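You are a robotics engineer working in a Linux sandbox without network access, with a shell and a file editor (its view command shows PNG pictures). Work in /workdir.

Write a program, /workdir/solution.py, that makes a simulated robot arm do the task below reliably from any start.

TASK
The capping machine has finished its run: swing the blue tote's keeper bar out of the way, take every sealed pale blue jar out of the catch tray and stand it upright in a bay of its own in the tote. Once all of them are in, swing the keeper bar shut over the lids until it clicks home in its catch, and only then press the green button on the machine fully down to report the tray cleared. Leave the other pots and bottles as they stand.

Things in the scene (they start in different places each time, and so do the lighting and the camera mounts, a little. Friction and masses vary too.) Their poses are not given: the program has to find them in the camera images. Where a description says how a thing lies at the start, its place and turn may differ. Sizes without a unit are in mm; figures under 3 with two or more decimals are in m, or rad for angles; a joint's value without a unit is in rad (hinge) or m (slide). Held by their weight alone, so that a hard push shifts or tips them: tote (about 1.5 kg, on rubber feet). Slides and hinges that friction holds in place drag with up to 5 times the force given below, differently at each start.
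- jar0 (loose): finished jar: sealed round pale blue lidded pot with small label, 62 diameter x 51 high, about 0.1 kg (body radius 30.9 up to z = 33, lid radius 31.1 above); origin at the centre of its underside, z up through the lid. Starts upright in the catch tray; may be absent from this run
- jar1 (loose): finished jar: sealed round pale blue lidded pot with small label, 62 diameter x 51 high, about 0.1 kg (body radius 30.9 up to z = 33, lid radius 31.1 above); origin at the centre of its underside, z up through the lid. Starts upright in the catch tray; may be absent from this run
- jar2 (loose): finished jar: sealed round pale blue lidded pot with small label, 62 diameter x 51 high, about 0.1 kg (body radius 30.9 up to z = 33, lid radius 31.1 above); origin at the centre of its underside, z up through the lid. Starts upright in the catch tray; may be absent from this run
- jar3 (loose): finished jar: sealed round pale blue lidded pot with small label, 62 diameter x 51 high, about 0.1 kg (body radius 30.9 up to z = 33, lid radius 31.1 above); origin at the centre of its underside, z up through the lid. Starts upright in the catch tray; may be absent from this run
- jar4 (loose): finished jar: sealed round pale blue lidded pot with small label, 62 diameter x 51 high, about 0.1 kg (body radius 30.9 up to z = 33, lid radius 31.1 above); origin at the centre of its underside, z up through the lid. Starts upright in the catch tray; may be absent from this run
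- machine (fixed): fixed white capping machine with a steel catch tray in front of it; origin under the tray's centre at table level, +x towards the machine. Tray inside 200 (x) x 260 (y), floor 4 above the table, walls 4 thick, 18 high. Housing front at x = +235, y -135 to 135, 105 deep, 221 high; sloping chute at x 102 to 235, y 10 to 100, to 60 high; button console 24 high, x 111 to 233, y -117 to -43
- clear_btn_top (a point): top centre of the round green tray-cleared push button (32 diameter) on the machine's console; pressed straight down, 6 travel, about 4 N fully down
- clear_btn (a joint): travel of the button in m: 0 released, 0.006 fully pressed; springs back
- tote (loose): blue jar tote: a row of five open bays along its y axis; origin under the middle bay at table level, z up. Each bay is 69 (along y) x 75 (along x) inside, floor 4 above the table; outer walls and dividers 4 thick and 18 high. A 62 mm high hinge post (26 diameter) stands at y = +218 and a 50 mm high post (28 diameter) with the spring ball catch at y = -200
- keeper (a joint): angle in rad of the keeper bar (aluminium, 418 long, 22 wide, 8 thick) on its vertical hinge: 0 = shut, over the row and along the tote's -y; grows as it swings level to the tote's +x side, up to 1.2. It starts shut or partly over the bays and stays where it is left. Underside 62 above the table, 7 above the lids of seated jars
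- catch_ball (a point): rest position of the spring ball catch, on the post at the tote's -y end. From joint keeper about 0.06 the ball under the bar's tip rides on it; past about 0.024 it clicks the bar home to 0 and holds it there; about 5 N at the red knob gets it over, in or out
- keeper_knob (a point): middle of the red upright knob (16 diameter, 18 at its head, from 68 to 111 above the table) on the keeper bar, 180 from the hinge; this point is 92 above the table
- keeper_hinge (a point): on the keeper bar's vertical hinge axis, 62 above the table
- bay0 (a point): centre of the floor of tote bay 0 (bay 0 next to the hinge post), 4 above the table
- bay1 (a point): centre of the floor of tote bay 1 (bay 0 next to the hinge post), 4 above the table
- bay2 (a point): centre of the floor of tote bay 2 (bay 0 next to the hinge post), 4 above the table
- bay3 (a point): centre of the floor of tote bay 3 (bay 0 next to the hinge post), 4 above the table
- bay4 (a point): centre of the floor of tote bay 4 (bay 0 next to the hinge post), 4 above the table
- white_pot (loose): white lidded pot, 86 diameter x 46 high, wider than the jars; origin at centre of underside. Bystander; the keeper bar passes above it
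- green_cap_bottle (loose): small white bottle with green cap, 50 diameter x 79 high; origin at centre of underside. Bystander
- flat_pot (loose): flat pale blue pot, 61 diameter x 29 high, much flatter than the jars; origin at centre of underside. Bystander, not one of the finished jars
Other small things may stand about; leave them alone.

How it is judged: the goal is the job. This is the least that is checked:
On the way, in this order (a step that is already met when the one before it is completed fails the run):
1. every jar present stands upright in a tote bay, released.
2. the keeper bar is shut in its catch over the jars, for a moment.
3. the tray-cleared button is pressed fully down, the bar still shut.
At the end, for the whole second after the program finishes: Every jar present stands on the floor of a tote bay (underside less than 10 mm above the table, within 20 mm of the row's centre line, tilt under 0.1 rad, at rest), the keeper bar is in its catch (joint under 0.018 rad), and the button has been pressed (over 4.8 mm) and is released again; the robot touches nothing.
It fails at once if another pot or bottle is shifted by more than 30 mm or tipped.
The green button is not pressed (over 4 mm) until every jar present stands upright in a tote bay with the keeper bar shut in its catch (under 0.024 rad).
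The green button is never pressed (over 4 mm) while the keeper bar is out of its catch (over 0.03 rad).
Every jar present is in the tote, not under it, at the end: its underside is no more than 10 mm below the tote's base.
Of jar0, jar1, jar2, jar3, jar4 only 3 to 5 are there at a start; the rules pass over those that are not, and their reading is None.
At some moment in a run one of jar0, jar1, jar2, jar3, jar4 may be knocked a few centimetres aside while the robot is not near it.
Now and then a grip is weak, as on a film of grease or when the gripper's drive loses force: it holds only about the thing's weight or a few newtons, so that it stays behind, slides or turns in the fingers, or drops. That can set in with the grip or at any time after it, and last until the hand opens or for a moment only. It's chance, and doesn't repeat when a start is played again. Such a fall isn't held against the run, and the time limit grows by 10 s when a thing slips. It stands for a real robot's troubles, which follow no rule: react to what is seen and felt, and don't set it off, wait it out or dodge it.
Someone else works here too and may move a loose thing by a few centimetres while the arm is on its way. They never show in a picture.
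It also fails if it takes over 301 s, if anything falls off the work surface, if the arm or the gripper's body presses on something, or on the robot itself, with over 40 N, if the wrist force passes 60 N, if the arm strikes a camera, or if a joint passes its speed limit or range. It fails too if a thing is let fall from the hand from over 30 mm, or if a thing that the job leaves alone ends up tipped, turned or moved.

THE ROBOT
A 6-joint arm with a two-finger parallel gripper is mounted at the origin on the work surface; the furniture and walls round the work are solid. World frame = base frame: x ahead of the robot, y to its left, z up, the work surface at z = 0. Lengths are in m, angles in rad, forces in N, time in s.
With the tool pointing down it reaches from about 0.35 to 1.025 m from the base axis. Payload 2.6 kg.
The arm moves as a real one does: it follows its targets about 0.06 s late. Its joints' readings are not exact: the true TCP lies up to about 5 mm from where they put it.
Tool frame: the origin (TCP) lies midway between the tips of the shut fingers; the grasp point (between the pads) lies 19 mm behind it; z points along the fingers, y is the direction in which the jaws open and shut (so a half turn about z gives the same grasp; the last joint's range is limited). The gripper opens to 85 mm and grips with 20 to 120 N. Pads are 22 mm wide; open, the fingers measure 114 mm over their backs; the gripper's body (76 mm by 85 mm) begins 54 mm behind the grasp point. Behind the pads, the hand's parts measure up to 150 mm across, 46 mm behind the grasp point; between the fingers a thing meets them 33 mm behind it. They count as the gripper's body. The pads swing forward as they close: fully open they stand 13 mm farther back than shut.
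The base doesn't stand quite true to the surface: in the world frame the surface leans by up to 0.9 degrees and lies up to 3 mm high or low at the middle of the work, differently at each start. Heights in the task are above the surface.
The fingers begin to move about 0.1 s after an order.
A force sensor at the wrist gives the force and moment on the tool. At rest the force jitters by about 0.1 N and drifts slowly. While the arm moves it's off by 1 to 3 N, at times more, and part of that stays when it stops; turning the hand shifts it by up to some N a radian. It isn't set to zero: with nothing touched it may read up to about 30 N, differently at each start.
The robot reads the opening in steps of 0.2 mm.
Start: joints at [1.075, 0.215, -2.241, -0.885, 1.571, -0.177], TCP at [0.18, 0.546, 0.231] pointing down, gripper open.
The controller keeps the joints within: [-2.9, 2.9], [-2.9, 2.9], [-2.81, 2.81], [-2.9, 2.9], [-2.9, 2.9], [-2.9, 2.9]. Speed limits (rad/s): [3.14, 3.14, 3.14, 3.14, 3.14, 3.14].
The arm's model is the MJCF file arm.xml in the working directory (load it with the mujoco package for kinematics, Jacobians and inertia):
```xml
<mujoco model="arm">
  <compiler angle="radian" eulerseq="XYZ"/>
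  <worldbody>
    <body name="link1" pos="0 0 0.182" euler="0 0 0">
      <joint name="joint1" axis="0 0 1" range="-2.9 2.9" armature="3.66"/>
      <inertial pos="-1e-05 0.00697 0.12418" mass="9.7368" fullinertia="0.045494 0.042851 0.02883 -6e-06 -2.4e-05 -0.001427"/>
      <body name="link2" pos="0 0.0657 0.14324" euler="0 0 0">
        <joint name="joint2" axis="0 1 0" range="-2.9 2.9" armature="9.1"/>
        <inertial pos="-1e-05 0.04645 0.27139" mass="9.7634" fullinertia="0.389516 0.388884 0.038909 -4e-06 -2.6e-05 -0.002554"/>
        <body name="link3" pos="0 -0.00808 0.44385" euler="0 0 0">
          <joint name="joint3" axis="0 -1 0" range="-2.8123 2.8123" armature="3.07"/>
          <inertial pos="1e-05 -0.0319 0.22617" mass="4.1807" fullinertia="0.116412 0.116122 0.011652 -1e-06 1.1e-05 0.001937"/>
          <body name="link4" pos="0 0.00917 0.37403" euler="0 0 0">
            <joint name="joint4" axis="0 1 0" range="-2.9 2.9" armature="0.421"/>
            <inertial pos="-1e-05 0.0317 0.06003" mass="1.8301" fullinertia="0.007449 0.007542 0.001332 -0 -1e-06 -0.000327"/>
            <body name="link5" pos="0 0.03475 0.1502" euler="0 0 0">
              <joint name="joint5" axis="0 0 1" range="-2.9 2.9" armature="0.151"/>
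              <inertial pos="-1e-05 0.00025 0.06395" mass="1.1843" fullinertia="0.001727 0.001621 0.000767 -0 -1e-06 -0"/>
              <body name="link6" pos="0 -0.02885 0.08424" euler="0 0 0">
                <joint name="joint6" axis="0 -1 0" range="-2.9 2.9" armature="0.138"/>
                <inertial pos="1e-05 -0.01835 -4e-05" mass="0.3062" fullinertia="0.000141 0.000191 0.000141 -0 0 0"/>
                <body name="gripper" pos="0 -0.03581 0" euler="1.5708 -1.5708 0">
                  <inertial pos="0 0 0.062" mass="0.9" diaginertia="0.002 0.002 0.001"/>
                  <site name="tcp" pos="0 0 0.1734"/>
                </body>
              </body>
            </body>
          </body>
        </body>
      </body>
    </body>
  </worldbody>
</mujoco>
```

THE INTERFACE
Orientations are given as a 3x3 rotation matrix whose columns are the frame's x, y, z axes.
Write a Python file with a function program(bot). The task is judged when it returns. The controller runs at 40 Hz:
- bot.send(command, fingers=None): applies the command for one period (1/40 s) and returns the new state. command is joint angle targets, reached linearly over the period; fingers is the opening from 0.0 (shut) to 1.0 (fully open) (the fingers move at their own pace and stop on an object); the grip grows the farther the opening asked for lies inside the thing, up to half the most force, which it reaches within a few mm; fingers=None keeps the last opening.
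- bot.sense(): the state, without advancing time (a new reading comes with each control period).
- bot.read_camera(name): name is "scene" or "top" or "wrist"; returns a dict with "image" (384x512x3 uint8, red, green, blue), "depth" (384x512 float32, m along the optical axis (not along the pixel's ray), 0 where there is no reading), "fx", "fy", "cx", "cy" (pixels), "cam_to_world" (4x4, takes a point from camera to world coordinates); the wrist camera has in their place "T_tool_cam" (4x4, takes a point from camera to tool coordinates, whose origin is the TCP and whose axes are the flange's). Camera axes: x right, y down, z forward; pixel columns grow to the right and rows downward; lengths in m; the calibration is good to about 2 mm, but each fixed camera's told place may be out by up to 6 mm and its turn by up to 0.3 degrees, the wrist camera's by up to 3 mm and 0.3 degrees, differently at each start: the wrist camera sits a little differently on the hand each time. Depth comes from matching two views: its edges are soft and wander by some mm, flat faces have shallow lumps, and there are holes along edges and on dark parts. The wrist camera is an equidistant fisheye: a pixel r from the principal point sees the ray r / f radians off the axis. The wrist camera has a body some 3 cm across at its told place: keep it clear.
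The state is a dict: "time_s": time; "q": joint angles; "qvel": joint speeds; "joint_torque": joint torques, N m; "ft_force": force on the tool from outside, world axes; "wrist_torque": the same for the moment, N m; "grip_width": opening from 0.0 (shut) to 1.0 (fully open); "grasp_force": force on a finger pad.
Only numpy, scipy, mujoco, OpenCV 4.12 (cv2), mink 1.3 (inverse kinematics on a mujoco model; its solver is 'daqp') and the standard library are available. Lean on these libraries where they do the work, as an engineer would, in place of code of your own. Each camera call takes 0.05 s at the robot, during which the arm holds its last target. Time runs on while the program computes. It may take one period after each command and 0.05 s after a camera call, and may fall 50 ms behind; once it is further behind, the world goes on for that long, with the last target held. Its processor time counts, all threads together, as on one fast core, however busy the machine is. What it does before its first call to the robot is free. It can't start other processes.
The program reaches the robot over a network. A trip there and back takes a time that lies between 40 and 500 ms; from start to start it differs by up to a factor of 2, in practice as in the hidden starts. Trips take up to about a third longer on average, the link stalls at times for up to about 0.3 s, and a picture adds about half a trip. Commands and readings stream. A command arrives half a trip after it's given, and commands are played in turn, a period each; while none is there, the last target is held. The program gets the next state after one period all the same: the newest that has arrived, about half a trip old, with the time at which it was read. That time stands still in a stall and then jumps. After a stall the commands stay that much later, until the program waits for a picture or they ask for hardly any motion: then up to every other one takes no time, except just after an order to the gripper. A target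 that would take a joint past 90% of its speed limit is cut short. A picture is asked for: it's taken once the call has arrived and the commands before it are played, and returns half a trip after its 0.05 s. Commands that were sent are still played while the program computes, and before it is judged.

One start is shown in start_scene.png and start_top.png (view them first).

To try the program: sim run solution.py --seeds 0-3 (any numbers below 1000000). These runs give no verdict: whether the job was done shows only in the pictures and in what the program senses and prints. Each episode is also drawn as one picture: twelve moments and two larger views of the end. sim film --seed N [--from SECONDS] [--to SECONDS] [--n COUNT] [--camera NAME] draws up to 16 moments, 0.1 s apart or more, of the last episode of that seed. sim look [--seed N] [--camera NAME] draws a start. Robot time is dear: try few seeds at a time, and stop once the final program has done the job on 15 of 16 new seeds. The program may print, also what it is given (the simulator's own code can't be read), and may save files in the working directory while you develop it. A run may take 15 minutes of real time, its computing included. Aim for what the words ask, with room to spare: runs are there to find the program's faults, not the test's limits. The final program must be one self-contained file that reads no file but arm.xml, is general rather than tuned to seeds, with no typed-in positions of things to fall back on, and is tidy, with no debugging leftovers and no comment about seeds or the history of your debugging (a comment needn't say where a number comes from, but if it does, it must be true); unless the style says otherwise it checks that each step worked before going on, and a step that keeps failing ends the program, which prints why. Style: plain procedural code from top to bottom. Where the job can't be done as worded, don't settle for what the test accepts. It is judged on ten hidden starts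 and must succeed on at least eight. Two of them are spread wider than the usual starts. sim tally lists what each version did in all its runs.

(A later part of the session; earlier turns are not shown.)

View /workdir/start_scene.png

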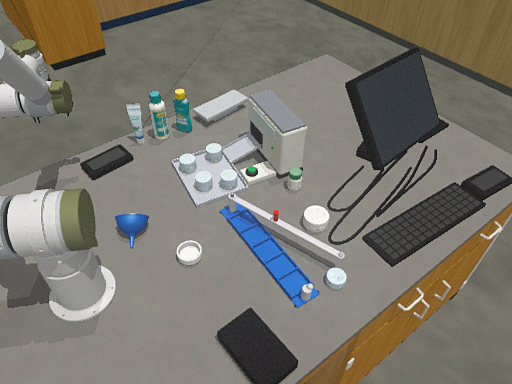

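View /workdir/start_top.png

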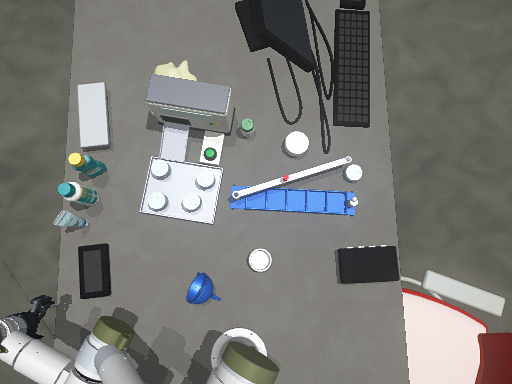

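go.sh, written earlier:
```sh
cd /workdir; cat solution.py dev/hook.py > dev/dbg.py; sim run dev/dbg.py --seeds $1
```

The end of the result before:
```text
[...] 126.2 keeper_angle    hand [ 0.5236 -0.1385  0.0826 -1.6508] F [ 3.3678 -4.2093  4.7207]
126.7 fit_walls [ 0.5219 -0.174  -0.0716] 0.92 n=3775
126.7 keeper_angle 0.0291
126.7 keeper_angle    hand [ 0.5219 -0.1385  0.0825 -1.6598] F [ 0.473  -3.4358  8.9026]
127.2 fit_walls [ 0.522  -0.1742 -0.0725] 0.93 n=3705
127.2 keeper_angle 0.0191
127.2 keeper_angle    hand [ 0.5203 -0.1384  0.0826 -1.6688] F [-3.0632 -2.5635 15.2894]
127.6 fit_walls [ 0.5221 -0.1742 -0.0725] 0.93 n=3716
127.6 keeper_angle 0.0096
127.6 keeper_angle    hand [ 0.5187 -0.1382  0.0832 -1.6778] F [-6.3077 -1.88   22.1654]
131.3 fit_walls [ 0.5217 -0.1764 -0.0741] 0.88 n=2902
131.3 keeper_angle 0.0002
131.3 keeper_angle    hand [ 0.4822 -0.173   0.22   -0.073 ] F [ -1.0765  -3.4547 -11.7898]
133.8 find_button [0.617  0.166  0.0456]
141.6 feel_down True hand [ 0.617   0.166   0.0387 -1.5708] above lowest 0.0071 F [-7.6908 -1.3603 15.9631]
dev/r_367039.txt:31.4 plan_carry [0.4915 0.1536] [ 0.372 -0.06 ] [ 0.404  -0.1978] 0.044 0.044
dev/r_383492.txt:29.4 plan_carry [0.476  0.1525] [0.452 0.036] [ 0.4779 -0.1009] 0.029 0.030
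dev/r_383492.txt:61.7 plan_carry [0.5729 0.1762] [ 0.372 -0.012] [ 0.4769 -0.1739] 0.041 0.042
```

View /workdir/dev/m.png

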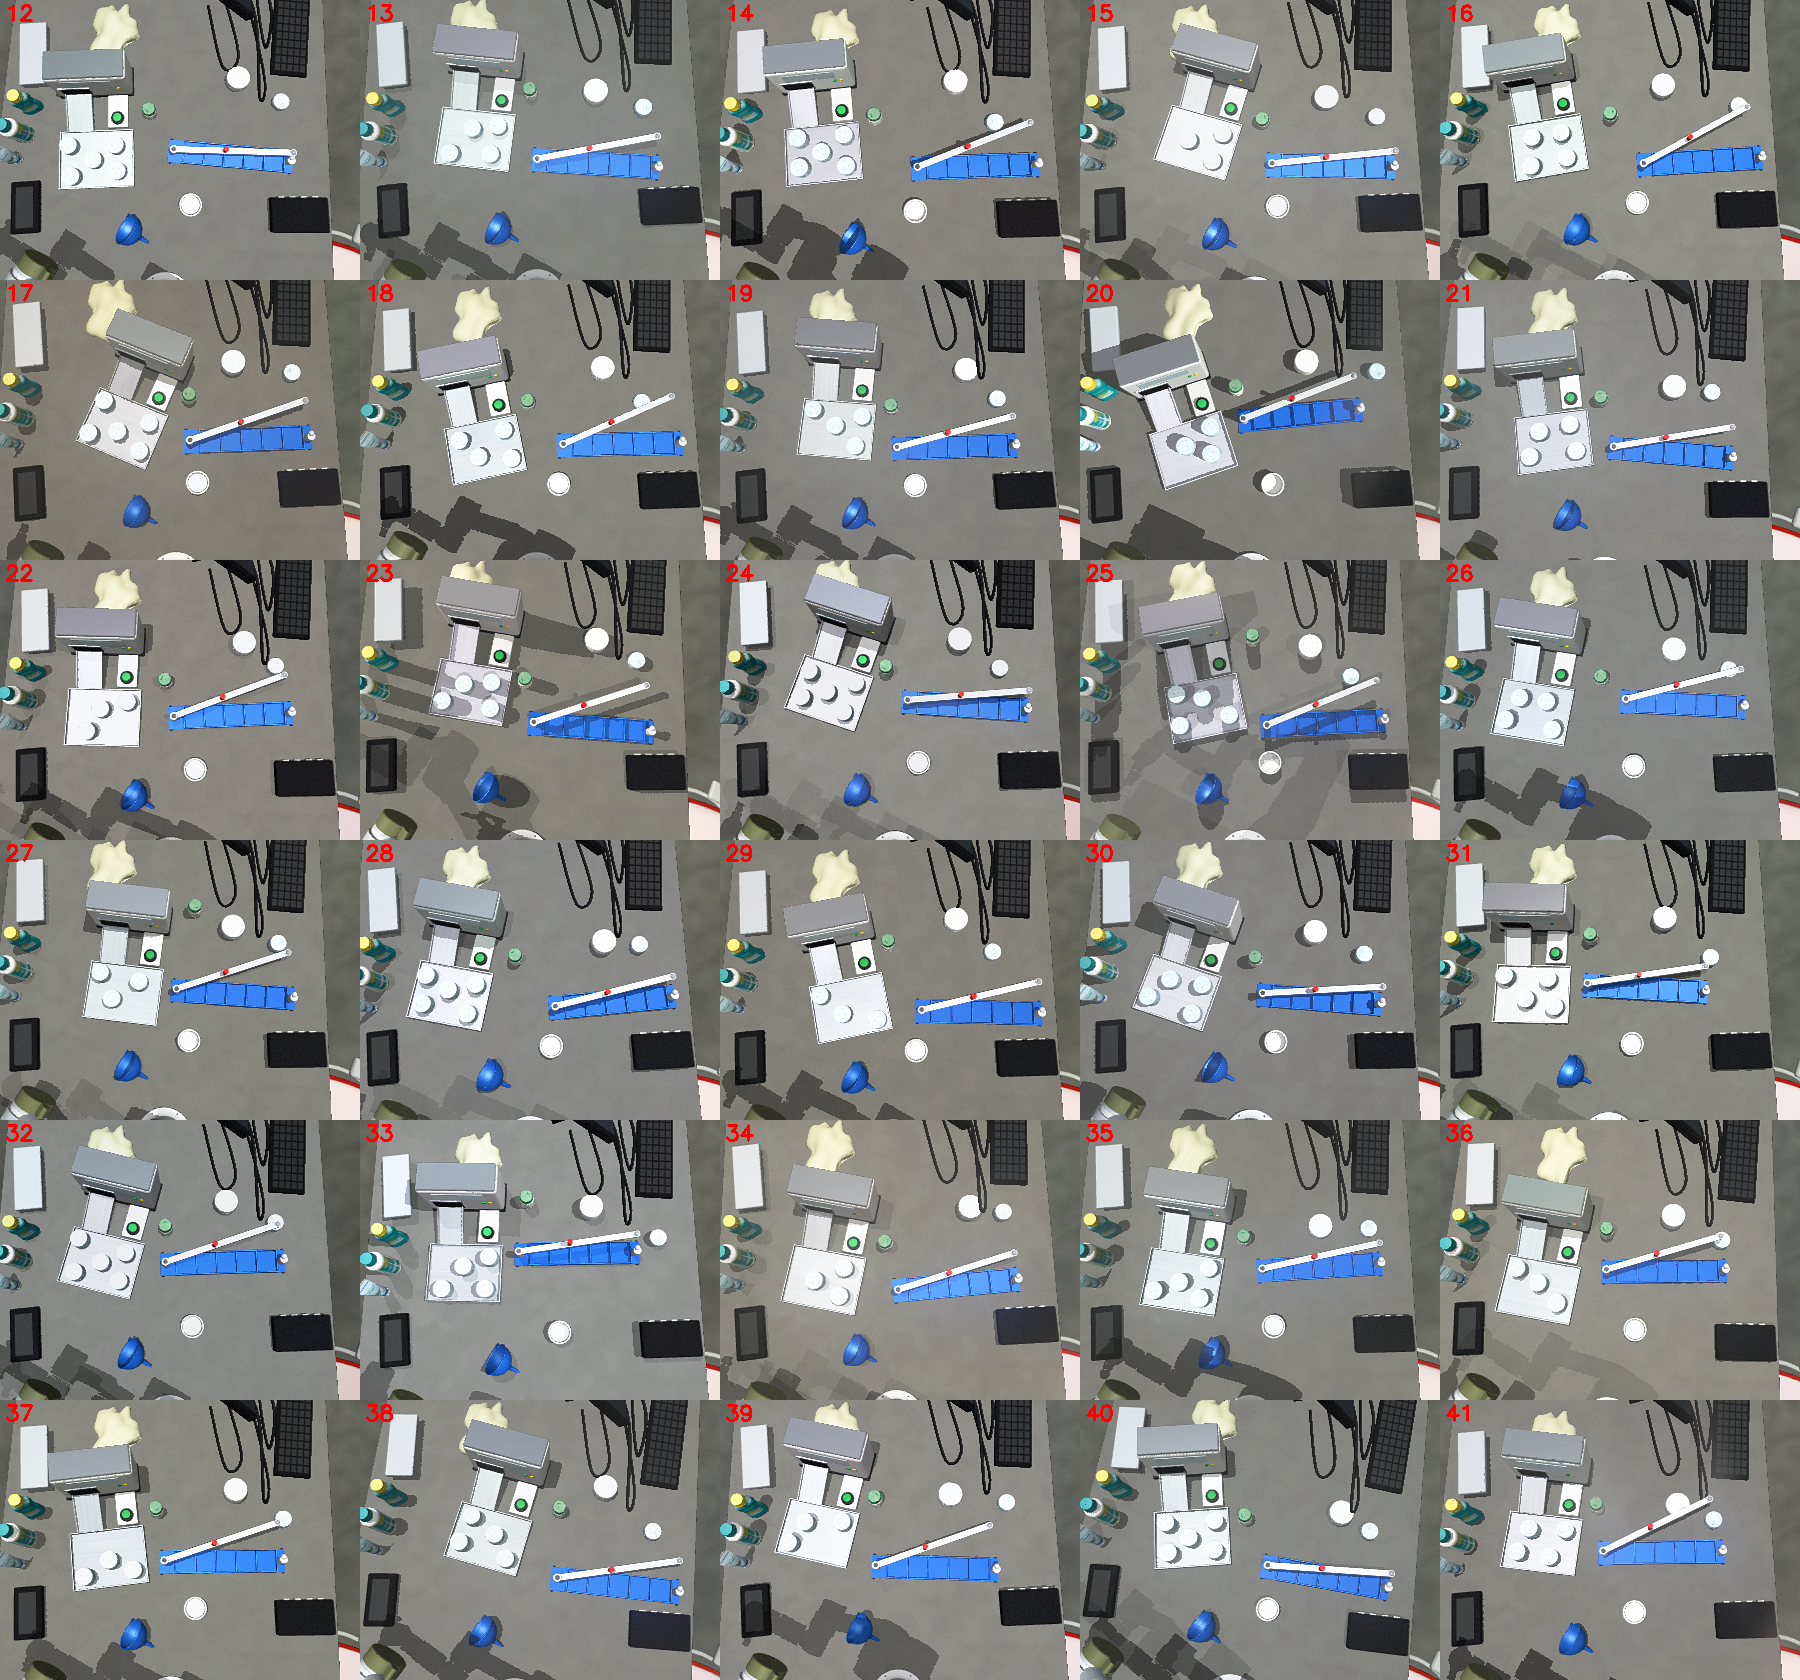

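```bash
cd /workdir; cat > dev/ka.py <<'E'
import sys,pickle,glob;sys.path.insert(0,'.')
from solution import *
for k in (347266,349038):
  V=sum([pickle.load(open(f,'rb')) for f in sorted(glob.glob('dev/r_%s_v*'%k))],[]);tote=None
  for t,p,T,h in V[2:]:
    if abs(h[2]-.22)<1e-3 or (t>126 and h[2]<.09):
      v=make_view(p,T,True)
      if h[2]>.2: tote=find_tote(v)
      tote=fit_tote(v,tote);a=keeper_angle(v,tote)
      q=(to_local(tote,v.xy[v.pale&v.smooth&(abs(v.height-.07)<.006)])-HINGE);r=distance(q,0);b=np.arctan2(q[:,0],-q[:,1]);m=(abs((b-a)*r)<.02)&(r>.2)&(r<.4)
      kn=to_local(tote,find_knob(v,tote))-HINGE
      print(k,'%.0f line %.4f pivot %.4f knob %.4f'%(t,a,np.median(b[m]) if m.any() else 9,np.arctan2(kn[0],-kn[1])),m.sum(), np.median(v.height[v.pale&v.smooth&(abs(v.height-.07)<.006)][m]).round(4))
E
python dev/ka.py 2>/dev/null; grep 'bay_of 2' dev/r_349038.txt;  awk '$1>49&&$1<62' dev/r_349038.txt
```

```text
347266 12 line 0.4194 pivot 0.4172 knob 0.4181 2970 0.0711
347266 20 line 0.8334 pivot 0.8114 knob 0.8308 11 0.0697
347266 21 line 0.8326 pivot 0.8189 knob 0.8323 6 0.0698
347266 42 line 0.8320 pivot 0.8094 knob 0.8244 5 0.0703
347266 62 line 0.8403 pivot 0.8157 knob 0.8307 11 0.0707
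347266 85 line 0.8313 pivot 0.8131 knob 0.8291 10 0.0694
347266 109 line 0.8394 pivot 0.8226 knob 0.8390 11 0.0698
347266 114 line 0.8344 pivot 0.8157 knob 0.8318 6 0.0706
347266 126 line 0.0474 pivot 0.0464 knob 0.0402 7161 0.0708
347266 127 line 0.0423 pivot 0.0404 knob 0.0331 7164 0.0708
347266 127 line 0.0326 pivot 0.0316 knob 0.0247 7206 0.0707
347266 128 line 0.0227 pivot 0.0213 knob 0.0146 7216 0.0707
347266 128 line 0.0113 pivot 0.0114 knob 0.0042 7320 0.0707
347266 133 line 0.0091 pivot 0.0116 knob 0.0092 3259 0.0715
349038 11 line 0.2920 pivot 0.2899 knob 0.2873 2695 0.0716
349038 21 line 0.8342 pivot 0.8213 knob 0.8437 46 0.0696
349038 21 line 0.8320 pivot 0.8211 knob 0.8385 23 0.0691
349038 41 line 0.8336 pivot 0.8189 knob 0.8388 22 0.0696
349038 62 line 0.8351 pivot 0.8186 knob 0.8439 42 0.0696
349038 84 line 0.8396 pivot 0.8174 knob 0.8380 42 0.0693
349038 108 line 0.8367 pivot 0.8229 knob 0.8428 37 0.0701
349038 113 line 0.8311 pivot 0.8184 knob 0.8382 24 0.0697
349038 126 line 0.0385 pivot 0.0379 knob 0.0333 7437 0.0711
349038 127 line 0.0291 pivot 0.0285 knob 0.0236 7471 0.071
349038 127 line 0.0191 pivot 0.0180 knob 0.0135 7498 0.071
349038 128 line 0.0096 pivot 0.0074 knob 0.0032 7416 0.071
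349038 131 line 0.0002 pivot 0.0044 knob 0.0057 3301 0.0718
64.0 bay_of 2 [-0.0054  0.0033] top 0.0570 tilt 0.012 flat True
86.4 bay_of 2 [-0.0049  0.004 ] top 0.0570 tilt 0.011 flat True
110.4 bay_of 2 [-0.0049  0.0038] top 0.0572 tilt 0.009 flat True
49.6 jar_in_hand ahead=-0.0027 tilt=0.0048 depth=0.0177 secure=1.0
49.6 plan_carry [0.5198 0.1757] [ 0.42  -0.076] [ 0.472  -0.1722] 0.051 0.030
53.8 jar_in_hand ahead=-0.0027 tilt=0.0067 depth=0.0178 secure=1.0
53.8 fit_walls [ 0.5212 -0.1745 -0.0726] 0.98 n=6716
57.0 feel_down False hand [ 0.521  -0.1772  0.0318 -1.6434] above lowest -0.0010 F [ 0.7135 -0.3565  0.4381]
58.4 feel_down True hand [ 0.521  -0.1772  0.0228 -1.6434] above lowest 0.0050 F [0.7032 0.6034 2.1493]
61.7 fit_walls [ 0.5215 -0.1757 -0.0724] 0.94 n=3579
```

```bash
cd /workdir; python dev/lg.py 349038 58.2 59.9 3; PYTHONPATH=dev python - <<'E'
from ed import edit
s=open('solution.py').read()
def part(a,b): return s[s.index(a):s.index(b)]
edit(
(part('def plan_carry','def nearest_bare'),'''def plan_carry(rig, goal):
    """A short curve to the goal that keeps the jar low, as (x, y, height of the underside)."""
    ground = np.maximum(highest_within(rig, JAR_RADIUS + 0.014), highest_within(rig, 0.05) - 0.02)
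    ground = np.maximum(np.maximum(ground, highest_within(rig, 0.09) - 0.06), WALL_TOP)
    start = rig.hand[:2]
    s = np.linspace(0, 1, 120)[:, None]
    across = heading(np.arctan2(*(goal - start)[::-1]) + np.pi / 2)
    bends = np.linspace(-0.2, 0.2, 27)
    routes = np.array([start + s * (goal - start) + 3 * s * (1 - s) * (a + s * (b - a)) * across
                       for a in bends for b in bends])
    cells = np.moveaxis((routes - MAP_ORIGIN) / CELL, -1, 0)
    under = ndimage.map_coordinates(ground, cells, order=0, mode="nearest")
    under[distance(routes, start) < 0.022] = WALL_TOP       # backing off a neighbour is free
    length = distance(routes[:, 1:], routes[:, :-1]).sum(axis=1)
    lean = hand_lean(routes)
    best = np.argmin(length + 4 * under.max(axis=1) + 8 * under.mean(axis=1)
                     + 30 * lean.max(axis=1) ** 2)
    heights = under[best] + 0.011 + JAR_RADIUS * lean[best]
    ramp = int(len(s) * 0.04 / max(length[best], 0.04))
    heights = ndimage.uniform_filter1d(ndimage.maximum_filter1d(heights, 3 * ramp), 2 * ramp)
    return np.column_stack([routes[best], heights]), length[best]


'''),
(part('def carry(','def lower_into_bay'),'''def carry(rig, goal, yaw, held):
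    route, length = plan_carry(rig, goal)
    poses = np.column_stack([route + [0, 0, held.depth], np.linspace(rig.hand[3], yaw, len(route))])
    move(rig, height=poses[0, 2])
    seconds = max(0.6 + length / 0.15, abs(yaw - rig.hand[3]) / WRIST_TURN_RATE)
    follow(rig, make_interp_spline(np.linspace(0, 1, len(poses)), poses, k=1), seconds, 12)


'''),
("from scipy.optimize","from scipy.interpolate import make_interp_spline\nfrom scipy.optimize"),
("(distance(MAP_XY, 0) > 0.38))","(hand_lean(MAP_XY) == 0))"),
("def tool_frame(",'''def hand_lean(xy):
    """Close to the base the hand has to lean outward, or the elbow would fold to its limit."""
    return np.maximum(UPRIGHT_REACH - distance(xy, 0), 0) / 0.21


def tool_frame('''),
("TRAVEL_HEIGHT = 0.14\n","UPRIGHT_REACH = 0.408\nTRAVEL_HEIGHT = 0.14\n"),
('''    TCP_TASK.set_target(''','''    tangent = np.append(heading(np.arctan2(hand[1], hand[0]) + np.pi / 2), 0)
    frame[:3, :3] = Rotation.from_rotvec(hand_lean(hand[:2]) * tangent).as_matrix() @ frame[:3, :3]
    TCP_TASK.set_target('''),
('''rig.opening / FULL_OPENING)
''','''rig.opening / FULL_OPENING)
    if rig.opening == JAR_SQUEEZE and not hand_is_empty(rig):
        rig.last_held = hand[:2]
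'''),
('''def hand_is_empty(rig):
    return rig.state["grip_width"] * FULL_OPENING < JAR_SQUEEZE + 0.002


''',''),
('def command(rig, hand):','''def hand_is_empty(rig):
    return rig.state["grip_width"] * FULL_OPENING < JAR_SQUEEZE + 0.002


def command(rig, hand):'''),
("    rig.last_held = rig.hand[:2]\n    unseen","    unseen"),
("    rig.last_held = jar.xy\n",""),
(part('def survey_tote','def level_table'),'''def survey_tote(rig):
    """Look at the whole tote and find its pose afresh, as it may have been moved."""
    for _ in range(4):
        travel(rig, rig.tote[:2], SURVEY_HEIGHT, rig.tote[2])
        view = look(rig)
        rough = find_tote(view)
        tote = fit_tote(view, rig.tote if rough is None else rough)
        if tote is not None:
            rig.tote = tote
            if distance(tote[:2], rig.hand[:2]) < 0.015:
                return view
    raise RuntimeError("the tote is not in sight")


'''),
(part('def calibrate_wrist','# ---------------------------------------------------------------- the keeper'),'''def calibrate_wrist_camera(rig):
    """Seen with the hand half a turn apart, the tote seems to shift by twice the mount's error.

    A third view shows whether the tote has stood still meanwhile.
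    """
    for _ in range(3):
        centre, yaw = rig.tote[:2], rig.tote[2] + np.pi / 2
        seen = []
        for facing in (yaw, yaw - np.pi):
            travel(rig, centre, TRAVEL_HEIGHT, facing)
            seen.append(fit_tote(look(rig), rig.tote))
        survey_tote(rig)
        if seen[0] is not None and seen[1] is not None:
            error = (seen[0] - seen[1])[:2] / 2 @ turn(yaw)
            foreseen = (seen[0] + seen[1])[:2] / 2 + turn(rig.hand[3]) @ error
            if distance(foreseen, rig.tote[:2]) < 0.004:
                rig.mount_shift = error * [-1, 1]
                return
    raise RuntimeError("the wrist camera's views of the tote do not agree")


'''),
('''        across = seen < KEEPER_HOME if direction < 0 else seen > CLEAR_OF_CATCH
        if across or abs(sideways)''','''        if across or abs(sideways)'''),
('''            break
        arm +=''','''            break
        across = seen < KEEPER_HOME if direction < 0 else seen > CLEAR_OF_CATCH
        arm +='''),
("    arm, height = KNOB_ARM, KNOB_GRIP_HEIGHT\n","    arm, height, across = KNOB_ARM, KNOB_GRIP_HEIGHT, False\n"),
("while the camera watches the angle.\n","while the camera watches the angle. It goes on\n    one step past the first view that shows the bar across.\n"),
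(part('def take_stock','def plan_grip'),'''def take_stock(rig, expected):
    """The filled bays, the loose jars and whether the tray is bare; looks about for lost jars."""
    near_tote = find_jars(survey_tote(rig), rig.machine)
    view = survey_tray(rig)
    near_tray = find_jars(view, rig.machine)
    raised = view.smooth & (view.height > 0.035) & (view.height < 0.12)
    tray_bare = np.sum(within(rig.machine, view.xy[raised], [0.08, 0.11])) < 200

    jars = [jar for jar in near_tote if within(rig.tote, jar.xy, [0.04, 0.18])]
    jars += [jar for jar in near_tray if within(rig.machine, jar.xy, [0.1, 0.13])]
    add_strays(rig, jars, near_tote + near_tray, expected)
    for yaw in (0.0, -np.pi / 2):
        if len(jars) < expected:
            travel(rig, rig.last_held, SURVEY_HEIGHT, yaw)
            add_strays(rig, jars, find_jars(look(rig), rig.machine), expected)

    bays = [bay_of(jar, rig.tote) for jar in jars]
    loose = [jar for jar, bay in zip(jars, bays) if bay is None]
    return set(bays) - {None}, loose, tray_bare


def add_strays(rig, jars, candidates, expected):
    """Make up the count with jars that stand where nothing stood at the start."""
    for jar in sorted(candidates, key=lambda jar: distance(jar.xy, rig.last_held)):
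        was_bare = abs(np.median(rig.first_heights[distance(MAP_XY, jar.xy) < 0.02])) < 0.025
        is_new = all(distance(jar.xy, other.xy) > 0.04 for other in jars)
        if len(jars) < expected and was_bare and is_new and distance(jar.xy, rig.last_held) < 0.3:
            jars.append(jar)


'''),
("def fit_plane(",'''def within(pose, xy, half_size, centre=(0, 0)):
    """Whether points lie in a rectangle that is given in a thing's own frame."""
    return np.all(np.abs(to_local(pose, xy) - centre) < half_size, axis=-1)


def fit_plane('''),
('''    on_console = np.abs(to_local(machine, points[:, :2]) - [0.165, -0.08]) < [0.075, 0.05]
    points = points[on_console.all(axis=1)]
''','''    points = points[within(machine, points[:, :2], [0.075, 0.05], centre=[0.165, -0.08])]
'''),
("np.all(np.abs(to_local(guess, xy)) < [0.09, 0.24], axis=1)","within(guess, xy, [0.09, 0.24])"),
("np.all(np.abs(to_local(machine, MAP_XY) - [0.23, 0]) < [0.11, 0.135], axis=-1)","within(machine, MAP_XY, [0.11, 0.135], centre=[0.23, 0])"),
('''    under_bar = np.abs(to_local(hand[[0, 1, 3]], MAP_XY) - [0.05, 0]) < [0.21, 0.025]
    rig.heights[under_bar.all(axis=-1)] = 0
''','''    bar = within(hand[[0, 1, 3]], MAP_XY, [0.2, 0.025], centre=[0.06, 0])
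    rig.heights[bar] = 0
'''),
)
E
python dev/reach.py; rm dev/r_*; time sh dev/go.sh 0,1,12,14,25,30
```

```text
58.38 [ 0.521  -0.1772  0.0228 -1.6434] z 0.0229 [ -1.6  -1.7 -10.6] w 60.3 g 65.0
58.47 [ 0.521  -0.1772  0.0228 -1.6434] z 0.0229 [ -1.9  -2.3 -11.3] w 60.3 g 65.0
58.54 [ 0.521  -0.1772  0.0228 -1.6434] z 0.0229 [ -1.9  -2.4 -11.6] w 60.3 g 65.0
58.62 [ 0.521  -0.1772  0.0228 -1.6434] z 0.0228 [ -2.1  -2.5 -12.1] w 68.5 g 0.0
58.69 [ 0.521  -0.1772  0.0228 -1.6434] z 0.0229 [ -1.9  -2.5 -11.5] w 76.7 g 0.0
58.77 [ 0.521  -0.1772  0.0228 -1.6434] z 0.0228 [ -2.2  -2.5 -12. ] w 77.0 g 0.0
58.84 [ 0.521  -0.1772  0.0228 -1.6434] z 0.0229 [ -2.   -2.4 -11.8] w 77.0 g 0.0
58.92 [ 0.521  -0.1772  0.0228 -1.6434] z 0.0228 [ -2.1  -2.3 -12.1] w 77.0 g 0.0
58.99 [ 0.521  -0.1772  0.024  -1.6434] z 0.0229 [ -2.   -2.5 -11.9] w 77.0 g 0.0
59.06 [ 0.521  -0.1772  0.0286 -1.6434] z 0.0228 [ -2.   -2.3 -12. ] w 77.0 g 0.0
59.14 [ 0.521  -0.1772  0.0376 -1.6434] z 0.0232 [ -2.3  -2.3 -13.3] w 77.0 g 0.0
59.22 [ 0.521  -0.1772  0.0506 -1.6434] z 0.0290 [ -1.7  -3.1 -13.2] w 77.0 g 0.0
59.28 [ 0.521  -0.1772  0.0667 -1.6434] z 0.0393 [ -2.3  -2.1 -12.7] w 77.0 g 0.0
59.36 [ 0.521  -0.1772  0.0844 -1.6434] z 0.0537 [ -2.5  -3.  -12.6] w 77.0 g 0.0
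59.43 [ 0.521  -0.1772  0.1017 -1.6434] z 0.0714 [ -2.7  -2.9 -12.7] w 77.0 g 0.0
59.52 [ 0.521  -0.1772  0.1169 -1.6434] z 0.0924 [ -1.8  -2.5 -11.4] w 77.0 g 0.0
59.59 [ 0.521  -0.1772  0.1287 -1.6434] z 0.1098 [ -1.5  -2.9 -10.6] w 77.0 g 0.0
59.67 [ 0.521  -0.1772  0.1361 -1.6434] z 0.1234 [ -1.9  -3.1 -11.4] w 77.0 g 0.0
59.74 [ 0.521  -0.1772  0.1394 -1.6434] z 0.1333 [ -2.2  -3.3 -11.8] w 77.0 g 0.0
59.82 [ 0.521  -0.1772  0.14   -1.6434] z 0.1392 [ -2.   -2.7 -11.3] w 77.0 g 0.0
59.88 [ 0.521  -0.1772  0.1401 -1.6414] z 0.1402 [ -2.1  -2.4 -11.4] w 77.0 g 0.0
    [-0.228  0.912 -2.634 -1.975  1.571 -0.228]
    [-0.228  0.755 -2.658 -1.842  1.571 -0.228]
    [-0.228  0.612 -2.666 -1.707  1.571 -0.228]
    [-0.228  0.32  -2.649 -1.398  1.571 -0.228]
    [-0.228 -0.009 -2.561 -0.982  1.571 -0.228]
seed 0: stopped at 31.50 s: the program stopped with an error, or used up its computing time (31.5 s, 1.04 s of it while the program computed)
  peaks (forces smoothed over 0.04 s; joint_speed as a share of its limit): {'wrist_N': 6.73, 'joint_speed': 0.67}
  printed:
    Traceback (most recent call last):
      File "/workdir/dev/dbg.py", line 941, in program
        try: _prog(bot)
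             ~~~~~^^^^^
      File "/workdir/dev/dbg.py", line 896, in program
        stow_all_jars(rig)
        ~~~~~~~~~~~~~^^^^^
      File "/workdir/dev/dbg.py", line 843, in stow_all_jars
        stow(rig, bay)
        ~~~~^^^^^^^^^^
      File "/workdir/dev/dbg.py", line 800, in stow
        carry(rig, beside, yaw, held)
        ~~~~~^^^^^^^^^^^^^^^^^^^^^^^^
      File "/workdir/dev/dbg.py", line 768, in carry
        route, length = plan_carry(rig, goal)
                        ~~~~~~~~~~^^^^^^^^^^^
      File "/workdir/dev/dbg.py", line 910, in g
        r=f(*a,**k); m=show(r,*a)
                       ~~~~^^^^^^
      File "/workdir/dev/dbg.py", line 921, in <lambda>
        _w('plan_carry',lambda r,rig,g:'%s %s %s %.3f %.3f'%(rig.hand[:2],r[0],g,r[1],r[2]))
                                                                                      ~^^^
    IndexError: tuple index out of range
    keeper open at 0.85 rad
    25 s: 0 of 3 jars in the tote
    log 367039
seed 1: stopped at 30.77 s: the program stopped with an error, or used up its computing time (30.77 s, 1.18 s of it while the program computed)
  peaks (forces smoothed over 0.04 s; joint_speed as a share of its limit): {'wrist_N': 6.38, 'joint_speed': 0.66}
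  printed:
    Traceback (most recent call last):
      File "/workdir/dev/dbg.py", line 941, in program
        try: _prog(bot)
             ~~~~~^^^^^
      File "/workdir/dev/dbg.py", line 896, in program
        stow_all_jars(rig)
        ~~~~~~~~~~~~~^^^^^
      File "/workdir/dev/dbg.py", line 843, in stow_all_jars
        stow(rig, bay)
        ~~~~^^^^^^^^^^
      File "/workdir/dev/dbg.py", line 800, in stow
        carry(rig, beside, yaw, held)
        ~~~~~^^^^^^^^^^^^^^^^^^^^^^^^
      File "/workdir/dev/dbg.py", line 768, in carry
        route, length = plan_carry(rig, goal)
                        ~~~~~~~~~~^^^^^^^^^^^
      File "/workdir/dev/dbg.py", line 910, in g
        r=f(*a,**k); m=show(r,*a)
                       ~~~~^^^^^^
      File "/workdir/dev/dbg.py", line 921, in <lambda>
        _w('plan_carry',lambda r,rig,g:'%s %s %s %.3f %.3f'%(rig.hand[:2],r[0],g,r[1],r[2]))
                                                                                      ~^^^
    IndexError: tuple index out of range
    keeper open at 0.85 rad
    24 s: 0 of 4 jars in the tote
    log 383492
seed 12: stopped at 36.04 s: the program stopped with an error, or used up its computing time (36.04 s, 1.52 s of it while the program computed)
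  peaks (forces smoothed over 0.04 s; joint_speed as a share of its limit): {'wrist_N': 13.39, 'joint_speed': 0.67}; upsets: ['jar1 knocked at 15.2 s']
  printed:
    Traceback (most recent call last):
      File "/workdir/dev/dbg.py", line 941, in program
        try: _prog(bot)
             ~~~~~^^^^^
      File "/workdir/dev/dbg.py", line 896, in program
        stow_all_jars(rig)
        ~~~~~~~~~~~~~^^^^^
      File "/workdir/dev/dbg.py", line 843, in stow_all_jars
        stow(rig, bay)
        ~~~~^^^^^^^^^^
      File "/workdir/dev/dbg.py", line 800, in stow
        carry(rig, beside, yaw, held)
        ~~~~~^^^^^^^^^^^^^^^^^^^^^^^^
      File "/workdir/dev/dbg.py", line 768, in carry
        route, length = plan_carry(rig, goal)
                        ~~~~~~~~~~^^^^^^^^^^^
      File "/workdir/dev/dbg.py", line 910, in g
        r=f(*a,**k); m=show(r,*a)
                       ~~~~^^^^^^
      File "/workdir/dev/dbg.py", line 921, in <lambda>
        _w('plan_carry',lambda r,rig,g:'%s %s %s %.3f %.3f'%(rig.hand[:2],r[0],g,r[1],r[2]))
                                                                                      ~^^^
    IndexError: tuple index out of range
    keeper open at 0.85 rad
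    29 s: 0 of 5 jars in the tote
    log 333869
seed 14: stopped at 31.22 s: the program stopped with an error, or used up its computing time (31.22 s, 1.21 s of it while the program computed)
  peaks (forces smoothed over 0.04 s; joint_speed as a share of its limit): {'wrist_N': 9.24, 'joint_speed': 0.67}
  printed:
    Traceback (most recent call last):
      File "/workdir/dev/dbg.py", line 941, in program
        try: _prog(bot)
             ~~~~~^^^^^
      File "/workdir/dev/dbg.py", line 896, in program
        stow_all_jars(rig)
        ~~~~~~~~~~~~~^^^^^
      File "/workdir/dev/dbg.py", line 843, in stow_all_jars
        stow(rig, bay)
        ~~~~^^^^^^^^^^
      File "/workdir/dev/dbg.py", line 800, in stow
        carry(rig, beside, yaw, held)
        ~~~~~^^^^^^^^^^^^^^^^^^^^^^^^
      File "/workdir/dev/dbg.py", line 768, in carry
        route, length = plan_carry(rig, goal)
                        ~~~~~~~~~~^^^^^^^^^^^
      File "/workdir/dev/dbg.py", line 910, in g
        r=f(*a,**k); m=show(r,*a)
                       ~~~~^^^^^^
      File "/workdir/dev/dbg.py", line 921, in <lambda>
        _w('plan_carry',lambda r,rig,g:'%s %s %s %.3f %.3f'%(rig.hand[:2],r[0],g,r[1],r[2]))
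                                                                                      ~^^^
    IndexError: tuple index out of range
    keeper open at 0.85 rad
    24 s: 0 of 5 jars in the tote
    log 333340
seed 25: stopped at 31.02 s: the program stopped with an error, or used up its computing time (31.02 s, 1.04 s of it while the program computed)
  peaks (forces smoothed over 0.04 s; joint_speed as a share of its limit): {'wrist_N': 6.29, 'joint_speed': 0.66}
  printed:
    Traceback (most recent call last):
      File "/workdir/dev/dbg.py", line 941, in program
        try: _prog(bot)
             ~~~~~^^^^^
      File "/workdir/dev/dbg.py", line 896, in program
        stow_all_jars(rig)
        ~~~~~~~~~~~~~^^^^^
      File "/workdir/dev/dbg.py", line 843, in stow_all_jars
        stow(rig, bay)
        ~~~~^^^^^^^^^^
      File "/workdir/dev/dbg.py", line 800, in stow
        carry(rig, beside, yaw, held)
        ~~~~~^^^^^^^^^^^^^^^^^^^^^^^^
      File "/workdir/dev/dbg.py", line 768, in carry
        route, length = plan_carry(rig, goal)
                        ~~~~~~~~~~^^^^^^^^^^^
      File "/workdir/dev/dbg.py", line 910, in g
        r=f(*a,**k); m=show(r,*a)
                       ~~~~^^^^^^
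      File "/workdir/dev/dbg.py", line 921, in <lambda>
        _w('plan_carry',lambda r,rig,g:'%s %s %s %.3f %.3f'%(rig.hand[:2],r[0],g,r[1],r[2]))
                                                                                      ~^^^
    IndexError: tuple index out of range
    keeper open at 0.85 rad
    24 s: 0 of 4 jars in the tote
    log 364447
seed 30: stopped at 32.14 s: the program stopped with an error, or used up its computing time (32.14 s, 0.98 s of it while the program computed)
  peaks (forces smoothed over 0.04 s; joint_speed as a share of its limit): {'wrist_N': 5.78, 'joint_speed': 0.68}
  printed:
    Traceback (most recent call last):
      File "/workdir/dev/dbg.py", line 941, in program
        try: _prog(bot)
             ~~~~~^^^^^
      File "/workdir/dev/dbg.py", line 896, in program
        stow_all_jars(rig)
        ~~~~~~~~~~~~~^^^^^
      File "/workdir/dev/dbg.py", line 843, in stow_all_jars
        stow(rig, bay)
        ~~~~^^^^^^^^^^
      File "/workdir/dev/dbg.py", line 800, in stow
        carry(rig, beside, yaw, held)
        ~~~~~^^^^^^^^^^^^^^^^^^^^^^^^
      File "/workdir/dev/dbg.py", line 768, in carry
        route, length = plan_carry(rig, goal)
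                        ~~~~~~~~~~^^^^^^^^^^^
      File "/workdir/dev/dbg.py", line 910, in g
        r=f(*a,**k); m=show(r,*a)
                       ~~~~^^^^^^
      File "/workdir/dev/dbg.py", line 921, in <lambda>
        _w('plan_carry',lambda r,rig,g:'%s %s %s %.3f %.3f'%(rig.hand[:2],r[0],g,r[1],r[2]))
                                                                                      ~^^^
    IndexError: tuple index out of range
    keeper open at 0.85 rad
    26 s: 0 of 4 jars in the tote
    log 318014
seed 0 drawn, picture: /workdir/pics/film_20_0.png
seed 1 drawn, picture: /workdir/pics/film_20_1.png
seed 12 drawn, picture: /workdir/pics/film_20_12.png
seed 14 drawn, picture: /workdir/pics/film_20_14.png
seed 25 drawn, picture: /workdir/pics/film_20_25.png
seed 30 drawn, picture: /workdir/pics/film_20_30.png
6 run

real	1m17.552s
user	0m0.026s
sys	0m0.012s
```

```bash
cd /workdir; PYTHONPATH=dev python - <<'E'
from ed import edit
h=open('dev/hook.py').read()
h=h.replace("r=f(*a,**k); m=show(r,*a)","r=f(*a,**k)\n        try: m=show(r,*a)\n        except Exception as e: m='hookerr '+repr(e)")
h=h.replace("'%s %s %s %.3f %.3f'%(rig.hand[:2],r[0],g,r[1],r[2])","'%s %s len %.2f rmin %.3f h %s'%(rig.hand[:2],g,r[1],distance(r[0][:,:2],0).min(),(r[0][::10,2]*1e3).astype(int))")
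open('dev/hook.py','w').write(h)
s=open('solution.py').read()
def part(a,b): return s[s.index(a):s.index(b)]
edit(
('''def jar_in_hand(view, hand):''','def jar_in_hand(view):'),
('''    local = to_local(hand[[0, 1, 3]], view.xy)
    rise = view.height - hand[2]
    near = (view.pale & view.smooth & (abs(local[:, 1]) < 0.022) & (abs(local[:, 0]) < 0.05)
            & (rise > 0.005) & (rise < GRIP_DEPTH + 0.02))
    points = np.column_stack([local[near], rise[near]])
''','''    points = view.points[view.pale & view.smooth]
    points = (points - view.tool[:3, 3]) @ view.tool[:3, :3] * [1, -1, -1]
    points = points[np.all(np.abs(points - [0, 0, 0.03]) < [0.05, 0.022, 0.025], axis=1)]
'''),
("jar_in_hand(view, view.hand)","jar_in_hand(view)"),
("    view.hand = np.append(tool[:3, 3], rig.hand[3])\n","    view.tool = tool\n"),
("""    points = np.vstack([view.points[~view.blue & (abs(view.height) < 0.02)
                                    & (distance(view.xy, view.hand[:2]) < 0.3)] for view in views])
    points = points[np.abs(to_local(rig.machine, points[:, :2])).max(axis=1) > 0.16]
""","""    points = np.vstack([view.points[~view.blue & (distance(view.xy, view.tool[:2, 3]) < 0.3)]
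                        for view in views])
    points = points[(abs(points[:, 2]) < 0.025) & ~within(rig.machine, points[:, :2], 0.16)]
"""),
(part("def shut_keeper","# ---------------------------------------------------------------- the jars"),'''def lids_in_place(view, tote, bays):
    """Whether each of the bays shows a seated lid on both sides of the shut bar."""
    lids = view.xy[view.pale & view.smooth & (abs(view.height - FLOOR - JAR_HEIGHT) < 0.007)]
    return all(within(tote, lids, [0.012, 0.025], centre=BAYS[bay] + [side, 0]).sum() > 10
               for bay in bays for side in (-0.025, 0.025))


def shut_keeper(rig, bays):
    """Click the bar home over the filled bays; False if a jar turns out to have left its place."""
    for _ in range(5):
        view = survey_tote(rig)
        angle = keeper_angle(view, rig.tote)
        if not CLEAR_OF_CATCH / 3 < angle < 0.6 and not lids_in_place(view, rig.tote, bays):
            return False
        if angle < KEEPER_HOME:
            print(f"keeper shut at {angle:.3f} rad")
            return True
        angle = reach_for_knob(rig, angle)
        if angle is None:
            continue
        if angle > CLEAR_OF_CATCH and not lead_knob(rig, angle, CLEAR_OF_CATCH):
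            set_opening(rig, KNOB_OPENING)
            return False
        cross_catch(rig, min(angle, CLEAR_OF_CATCH), -1)
    raise RuntimeError("the keeper bar will not click into its catch")


'''.replace('''on both sides of the shut bar."""''','''beside the bar."""').replace('''    return all(within(tote, lids, [0.012, 0.025], centre=BAYS[bay] + [side, 0]).sum() > 10
               for bay in bays for side in (-0.025, 0.025))''','''    return all(np.sum(distance(lids, to_table(tote, BAYS[bay])) < 0.03) > 150 for bay in bays)''').replace("not CLEAR_OF_CATCH / 3 < angle < 0.6 and ","")),
('''def stow_all_jars(rig):
    total = failures = 0
    stowed = -1
''','''def stow_all_jars(rig, total):
    """Stow jars until all that were ever seen, at least `total`, are in; gives the filled bays."""
    failures, stowed = 0, -1
'''),
('''len(filled) == total:
            return
''','''len(filled) == total:
            return filled
'''),
('''        open_keeper(rig)
        stow_all_jars(rig)
        shut_keeper(rig)
''','''        bays = set()
        for _ in range(3):
            open_keeper(rig)
            bays = stow_all_jars(rig, len(bays))
            if shut_keeper(rig, bays):
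                break
        else:
            raise RuntimeError("the keeper bar will not shut over the jars")
'''))
E
python -m pyflakes solution.py; rm dev/r_*; time sh dev/go.sh 0,12,25,30; grep -h -e plan_carry -e BLOCK -e hookerr dev/r_*.txt
```

```text
seed 0: stopped at 31.37 s: the program stopped with an error, or used up its computing time (31.37 s, 0.94 s of it while the program computed)
  peaks (forces smoothed over 0.04 s; joint_speed as a share of its limit): {'wrist_N': 6.77, 'joint_speed': 0.67}
  printed:
    Traceback (most recent call last):
      File "/workdir/dev/dbg.py", line 941, in program
        try: _prog(bot)
             ~~~~~^^^^^
      File "/workdir/dev/dbg.py", line 896, in program
        stow_all_jars(rig)
        ~~~~~~~~~~~~~^^^^^
      File "/workdir/dev/dbg.py", line 843, in stow_all_jars
        stow(rig, bay)
        ~~~~^^^^^^^^^^
      File "/workdir/dev/dbg.py", line 800, in stow
        carry(rig, beside, yaw, held)
        ~~~~~^^^^^^^^^^^^^^^^^^^^^^^^
      File "/workdir/dev/dbg.py", line 768, in carry
        route, length = plan_carry(rig, goal)
                        ~~~~~~~~~~^^^^^^^^^^^
      File "/workdir/dev/dbg.py", line 910, in g
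        r=f(*a,**k); m=show(r,*a)
                       ~~~~^^^^^^
      File "/workdir/dev/dbg.py", line 921, in <lambda>
        _w('plan_carry',lambda r,rig,g:'%s %s %s %.3f %.3f'%(rig.hand[:2],r[0],g,r[1],r[2]))
                                                                                      ~^^^
    IndexError: tuple index out of range
    keeper open at 0.85 rad
    25 s: 0 of 3 jars in the tote
    log 367039
seed 12: stopped at 35.89 s: the program stopped with an error, or used up its computing time (35.89 s, 1.43 s of it while the program computed)
  peaks (forces smoothed over 0.04 s; joint_speed as a share of its limit): {'wrist_N': 13.3, 'joint_speed': 0.67}; upsets: ['jar1 knocked at 15.2 s']
  printed:
    Traceback (most recent call last):
      File "/workdir/dev/dbg.py", line 941, in program
        try: _prog(bot)
             ~~~~~^^^^^
      File "/workdir/dev/dbg.py", line 896, in program
        stow_all_jars(rig)
        ~~~~~~~~~~~~~^^^^^
      File "/workdir/dev/dbg.py", line 843, in stow_all_jars
        stow(rig, bay)
        ~~~~^^^^^^^^^^
      File "/workdir/dev/dbg.py", line 800, in stow
        carry(rig, beside, yaw, held)
        ~~~~~^^^^^^^^^^^^^^^^^^^^^^^^
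      File "/workdir/dev/dbg.py", line 768, in carry
        route, length = plan_carry(rig, goal)
                        ~~~~~~~~~~^^^^^^^^^^^
      File "/workdir/dev/dbg.py", line 910, in g
        r=f(*a,**k); m=show(r,*a)
                       ~~~~^^^^^^
      File "/workdir/dev/dbg.py", line 921, in <lambda>
        _w('plan_carry',lambda r,rig,g:'%s %s %s %.3f %.3f'%(rig.hand[:2],r[0],g,r[1],r[2]))
                                                                                      ~^^^
    IndexError: tuple index out of range
    keeper open at 0.85 rad
    29 s: 0 of 5 jars in the tote
    log 333869
seed 25: stopped at 30.44 s: the program stopped with an error, or used up its computing time (30.44 s, 1.11 s of it while the program computed)
  peaks (forces smoothed over 0.04 s; joint_speed as a share of its limit): {'wrist_N': 6.36, 'joint_speed': 0.66}
  printed:
    Traceback (most recent call last):
      File "/workdir/dev/dbg.py", line 941, in program
        try: _prog(bot)
             ~~~~~^^^^^
      File "/workdir/dev/dbg.py", line 896, in program
        stow_all_jars(rig)
        ~~~~~~~~~~~~~^^^^^
      File "/workdir/dev/dbg.py", line 843, in stow_all_jars
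        stow(rig, bay)
        ~~~~^^^^^^^^^^
      File "/workdir/dev/dbg.py", line 800, in stow
        carry(rig, beside, yaw, held)
        ~~~~~^^^^^^^^^^^^^^^^^^^^^^^^
      File "/workdir/dev/dbg.py", line 768, in carry
        route, length = plan_carry(rig, goal)
                        ~~~~~~~~~~^^^^^^^^^^^
      File "/workdir/dev/dbg.py", line 910, in g
        r=f(*a,**k); m=show(r,*a)
                       ~~~~^^^^^^
      File "/workdir/dev/dbg.py", line 921, in <lambda>
        _w('plan_carry',lambda r,rig,g:'%s %s %s %.3f %.3f'%(rig.hand[:2],r[0],g,r[1],r[2]))
                                                                                      ~^^^
    IndexError: tuple index out of range
    keeper open at 0.85 rad
    24 s: 0 of 4 jars in the tote
    log 364447
seed 30: stopped at 32.17 s: the program stopped with an error, or used up its computing time (32.17 s, 1.03 s of it while the program computed)
  peaks (forces smoothed over 0.04 s; joint_speed as a share of its limit): {'wrist_N': 5.63, 'joint_speed': 0.68}
  printed:
    Traceback (most recent call last):
      File "/workdir/dev/dbg.py", line 941, in program
        try: _prog(bot)
             ~~~~~^^^^^
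      File "/workdir/dev/dbg.py", line 896, in program
        stow_all_jars(rig)
        ~~~~~~~~~~~~~^^^^^
      File "/workdir/dev/dbg.py", line 843, in stow_all_jars
        stow(rig, bay)
        ~~~~^^^^^^^^^^
      File "/workdir/dev/dbg.py", line 800, in stow
        carry(rig, beside, yaw, held)
        ~~~~~^^^^^^^^^^^^^^^^^^^^^^^^
      File "/workdir/dev/dbg.py", line 768, in carry
        route, length = plan_carry(rig, goal)
                        ~~~~~~~~~~^^^^^^^^^^^
      File "/workdir/dev/dbg.py", line 910, in g
        r=f(*a,**k); m=show(r,*a)
                       ~~~~^^^^^^
      File "/workdir/dev/dbg.py", line 921, in <lambda>
        _w('plan_carry',lambda r,rig,g:'%s %s %s %.3f %.3f'%(rig.hand[:2],r[0],g,r[1],r[2]))
                                                                                      ~^^^
    IndexError: tuple index out of range
    keeper open at 0.85 rad
    26 s: 0 of 4 jars in the tote
    log 318014
seed 0 drawn, picture: /workdir/pics/film_24_0.png
seed 12 drawn, picture: /workdir/pics/film_24_12.png
seed 25 drawn, picture: /workdir/pics/film_24_25.png
seed 30 drawn, picture: /workdir/pics/film_24_30.png
4 run
  File "<stdin>", line 80
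    '''))
    ^
SyntaxError: unterminated triple-quoted string literal (detected at line 80)

real	0m47.669s
user	0m0.033s
sys	0m0.012s
```

```bash
cd /workdir; PYTHONPATH=dev python - <<'E'
from ed import edit
h=open('dev/hook.py').read()
h=h.replace("r=f(*a,**k); m=show(r,*a)","r=f(*a,**k)\n        try: m=show(r,*a)\n        except Exception as e: m='hookerr '+repr(e)")
h=h.replace("'%s %s %s %.3f %.3f'%(rig.hand[:2],r[0],g,r[1],r[2])","'%s %s len %.2f rmin %.3f h %s'%(rig.hand[:2],g,r[1],distance(r[0][:,:2],0).min(),(r[0][::10,2]*1e3).astype(int))")
open('dev/hook.py','w').write(h)
s=open('solution.py').read()
def part(a,b): return s[s.index(a):s.index(b)]
edit(
("def jar_in_hand(view, hand):","def jar_in_hand(view):"),
('''    local = to_local(hand[[0, 1, 3]], view.xy)
    rise = view.height - hand[2]
    near = (view.pale & view.smooth & (abs(local[:, 1]) < 0.022) & (abs(local[:, 0]) < 0.05)
            & (rise > 0.005) & (rise < GRIP_DEPTH + 0.02))
    points = np.column_stack([local[near], rise[near]])
''','''    points = view.points[view.pale & view.smooth]
    points = (points - view.tool[:3, 3]) @ view.tool[:3, :3] * [1, -1, -1]
    points = points[np.all(np.abs(points - [0, 0, 0.03]) < [0.05, 0.022, 0.025], axis=1)]
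'''),
("jar_in_hand(view, view.hand)","jar_in_hand(view)"),
("    view.hand = np.append(tool[:3, 3], rig.hand[3])\n","    view.tool = tool\n"),
("""    points = np.vstack([view.points[~view.blue & (abs(view.height) < 0.02)
                                    & (distance(view.xy, view.hand[:2]) < 0.3)] for view in views])
    points = points[np.abs(to_local(rig.machine, points[:, :2])).max(axis=1) > 0.16]
""","""    points = np.vstack([view.points[~view.blue & (distance(view.xy, view.tool[:2, 3]) < 0.3)]
                        for view in views])
    points = points[(abs(points[:, 2]) < 0.025) & ~within(rig.machine, points[:, :2], 0.16)]
"""),
(part("def shut_keeper","# ---------------------------------------------------------------- the jars"),'''def lids_in_place(view, tote, bays):
    """Whether each of the bays shows a seated lid, which the bar may partly hide."""
    lids = view.xy[view.pale & view.smooth & (abs(view.height - FLOOR - JAR_HEIGHT) < 0.007)]
    return all(np.sum(distance(lids, to_table(tote, BAYS[bay])) < 0.03) > 150 for bay in bays)


def shut_keeper(rig, bays):
    """Click the bar home over the filled bays; False if a jar is out of place or in the way."""
    for _ in range(5):
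        view = survey_tote(rig)
        angle = keeper_angle(view, rig.tote)
        if not lids_in_place(view, rig.tote, bays):
            return False
        if angle < KEEPER_HOME:
            print(f"keeper shut at {angle:.3f} rad")
            return True
        angle = reach_for_knob(rig, angle)
        if angle is None:
            continue
        if angle > CLEAR_OF_CATCH and not lead_knob(rig, angle, CLEAR_OF_CATCH):
            set_opening(rig, KNOB_OPENING)
            return False
        cross_catch(rig, min(angle, CLEAR_OF_CATCH), -1)
    raise RuntimeError("the keeper bar will not click into its catch")


'''),
('''def stow_all_jars(rig):
    total = failures = 0
    stowed = -1
''','''def stow_all_jars(rig, total):
    """Stow jars until all that were ever seen, at least `total`, are in; gives the filled bays."""
    failures, stowed = 0, -1
'''),
('''len(filled) == total:
            return
''','''len(filled) == total:
            return filled
'''),
('''        open_keeper(rig)
        stow_all_jars(rig)
        shut_keeper(rig)
''','''        bays = set()
        for _ in range(3):
            open_keeper(rig)
            bays = stow_all_jars(rig, len(bays))
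            if shut_keeper(rig, bays):
                break
        else:
            raise RuntimeError("the keeper bar will not shut over the jars")
'''))
E
cat >> dev/hook.py <<'E'
_w('lids_in_place',lambda r,v,t,bs:str([int(np.sum(distance(v.xy[v.pale&v.smooth&(abs(v.height-.055)<.007)],to_table(t,BAYS[b]))<.03)) for b in bs]))
E
cat > dev/t2.py <<'E'
import sys,pickle,glob,time;sys.path.insert(0,'.')
from solution import *
for f in glob.glob('dev/r_??????.pkl'):
    D=pickle.load(open(f,'rb'));V=sum([pickle.load(open(g,'rb')) for g in sorted(glob.glob(f[:-4]+'_v*'))],[])
    t,p,T,h=[v for v in V[2:] if v[3][2]>.21][-1];v=make_view(p,T,True);tote=fit_tote(v,find_tote(v));print(tote,lids_in_place(v,tote,{0}))
    t,p,T,h=V[-1];v=make_view(p,T,True);v.tool=T@np.linalg.inv(p['T_tool_cam']);print(jar_in_hand(v))
    for b in (0,1,4):
        t0=time.time();r,l=plan_carry(SimpleNamespace(heights=D['heights'],hand=h),to_table(tote,BAYS[b]-[.05,0]));print(b,round(l,2),distance(r[:,:2],0).min().round(3),(r[::10,2]*1e3).astype(int),round(time.time()-t0,2))
E
python dev/t2.py
```

```text
[ 0.45757869 -0.26898884  0.03922115] False
namespace(ahead=np.float64(-0.0036754820755165647), tilt=np.float64(0.0023796655863888277), depth=np.float64(0.01866907188757002), secure=np.True_)
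0 0.31 0.392 [28 28 28 29 29 30 34 39 44 45 45 45] 0.24
1 0.38 0.393 [28 28 28 29 30 35 42 45 45 45 44 43] 0.24
4 0.61 0.392 [28 29 30 34 44 44 44 38 29 29 29 29] 0.18
[ 0.46908826 -0.28827914  0.06777109] False
namespace(ahead=np.float64(-0.0035991005439912284), tilt=np.float64(0.008650591613064784), depth=np.float64(0.01798639908689801), secure=np.True_)
0 0.25 0.395 [28 29 29 33 37 42 45 45 45 45 45 45] 0.18
1 0.33 0.395 [28 29 32 38 44 45 45 45 45 45 42 36] 0.18
4 0.55 0.402 [28 40 64 67 67 54 36 29 29 29 29 29] 0.18
[ 0.47736263 -0.25398035 -0.06227265] False
namespace(ahead=np.float64(-0.002913957284131307), tilt=np.float64(0.008470814908658872), depth=np.float64(0.018108724095896617), secure=np.True_)
0 0.31 0.431 [28 28 28 28 28 28 28 28 28 28 28 28] 0.19
1 0.38 0.427 [28 28 28 28 28 28 28 28 28 28 28 28] 0.19
4 0.6 0.432 [28 28 28 28 28 28 28 28 29 29 29 29] 0.19
[ 0.50187433 -0.23760011 -0.06183955] False
namespace(ahead=np.float64(-0.00035234627790328417), tilt=np.float64(0.0020520600688068735), depth=np.float64(0.01850401774503483), secure=np.True_)
0 0.27 0.446 [28 28 29 29 29 29 29 29 29 29 29 29] 0.18
1 0.34 0.447 [28 28 29 29 29 29 29 29 29 29 29 29] 0.18
4 0.56 0.44 [28 28 29 29 29 29 29 29 29 29 29 30] 0.18
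```

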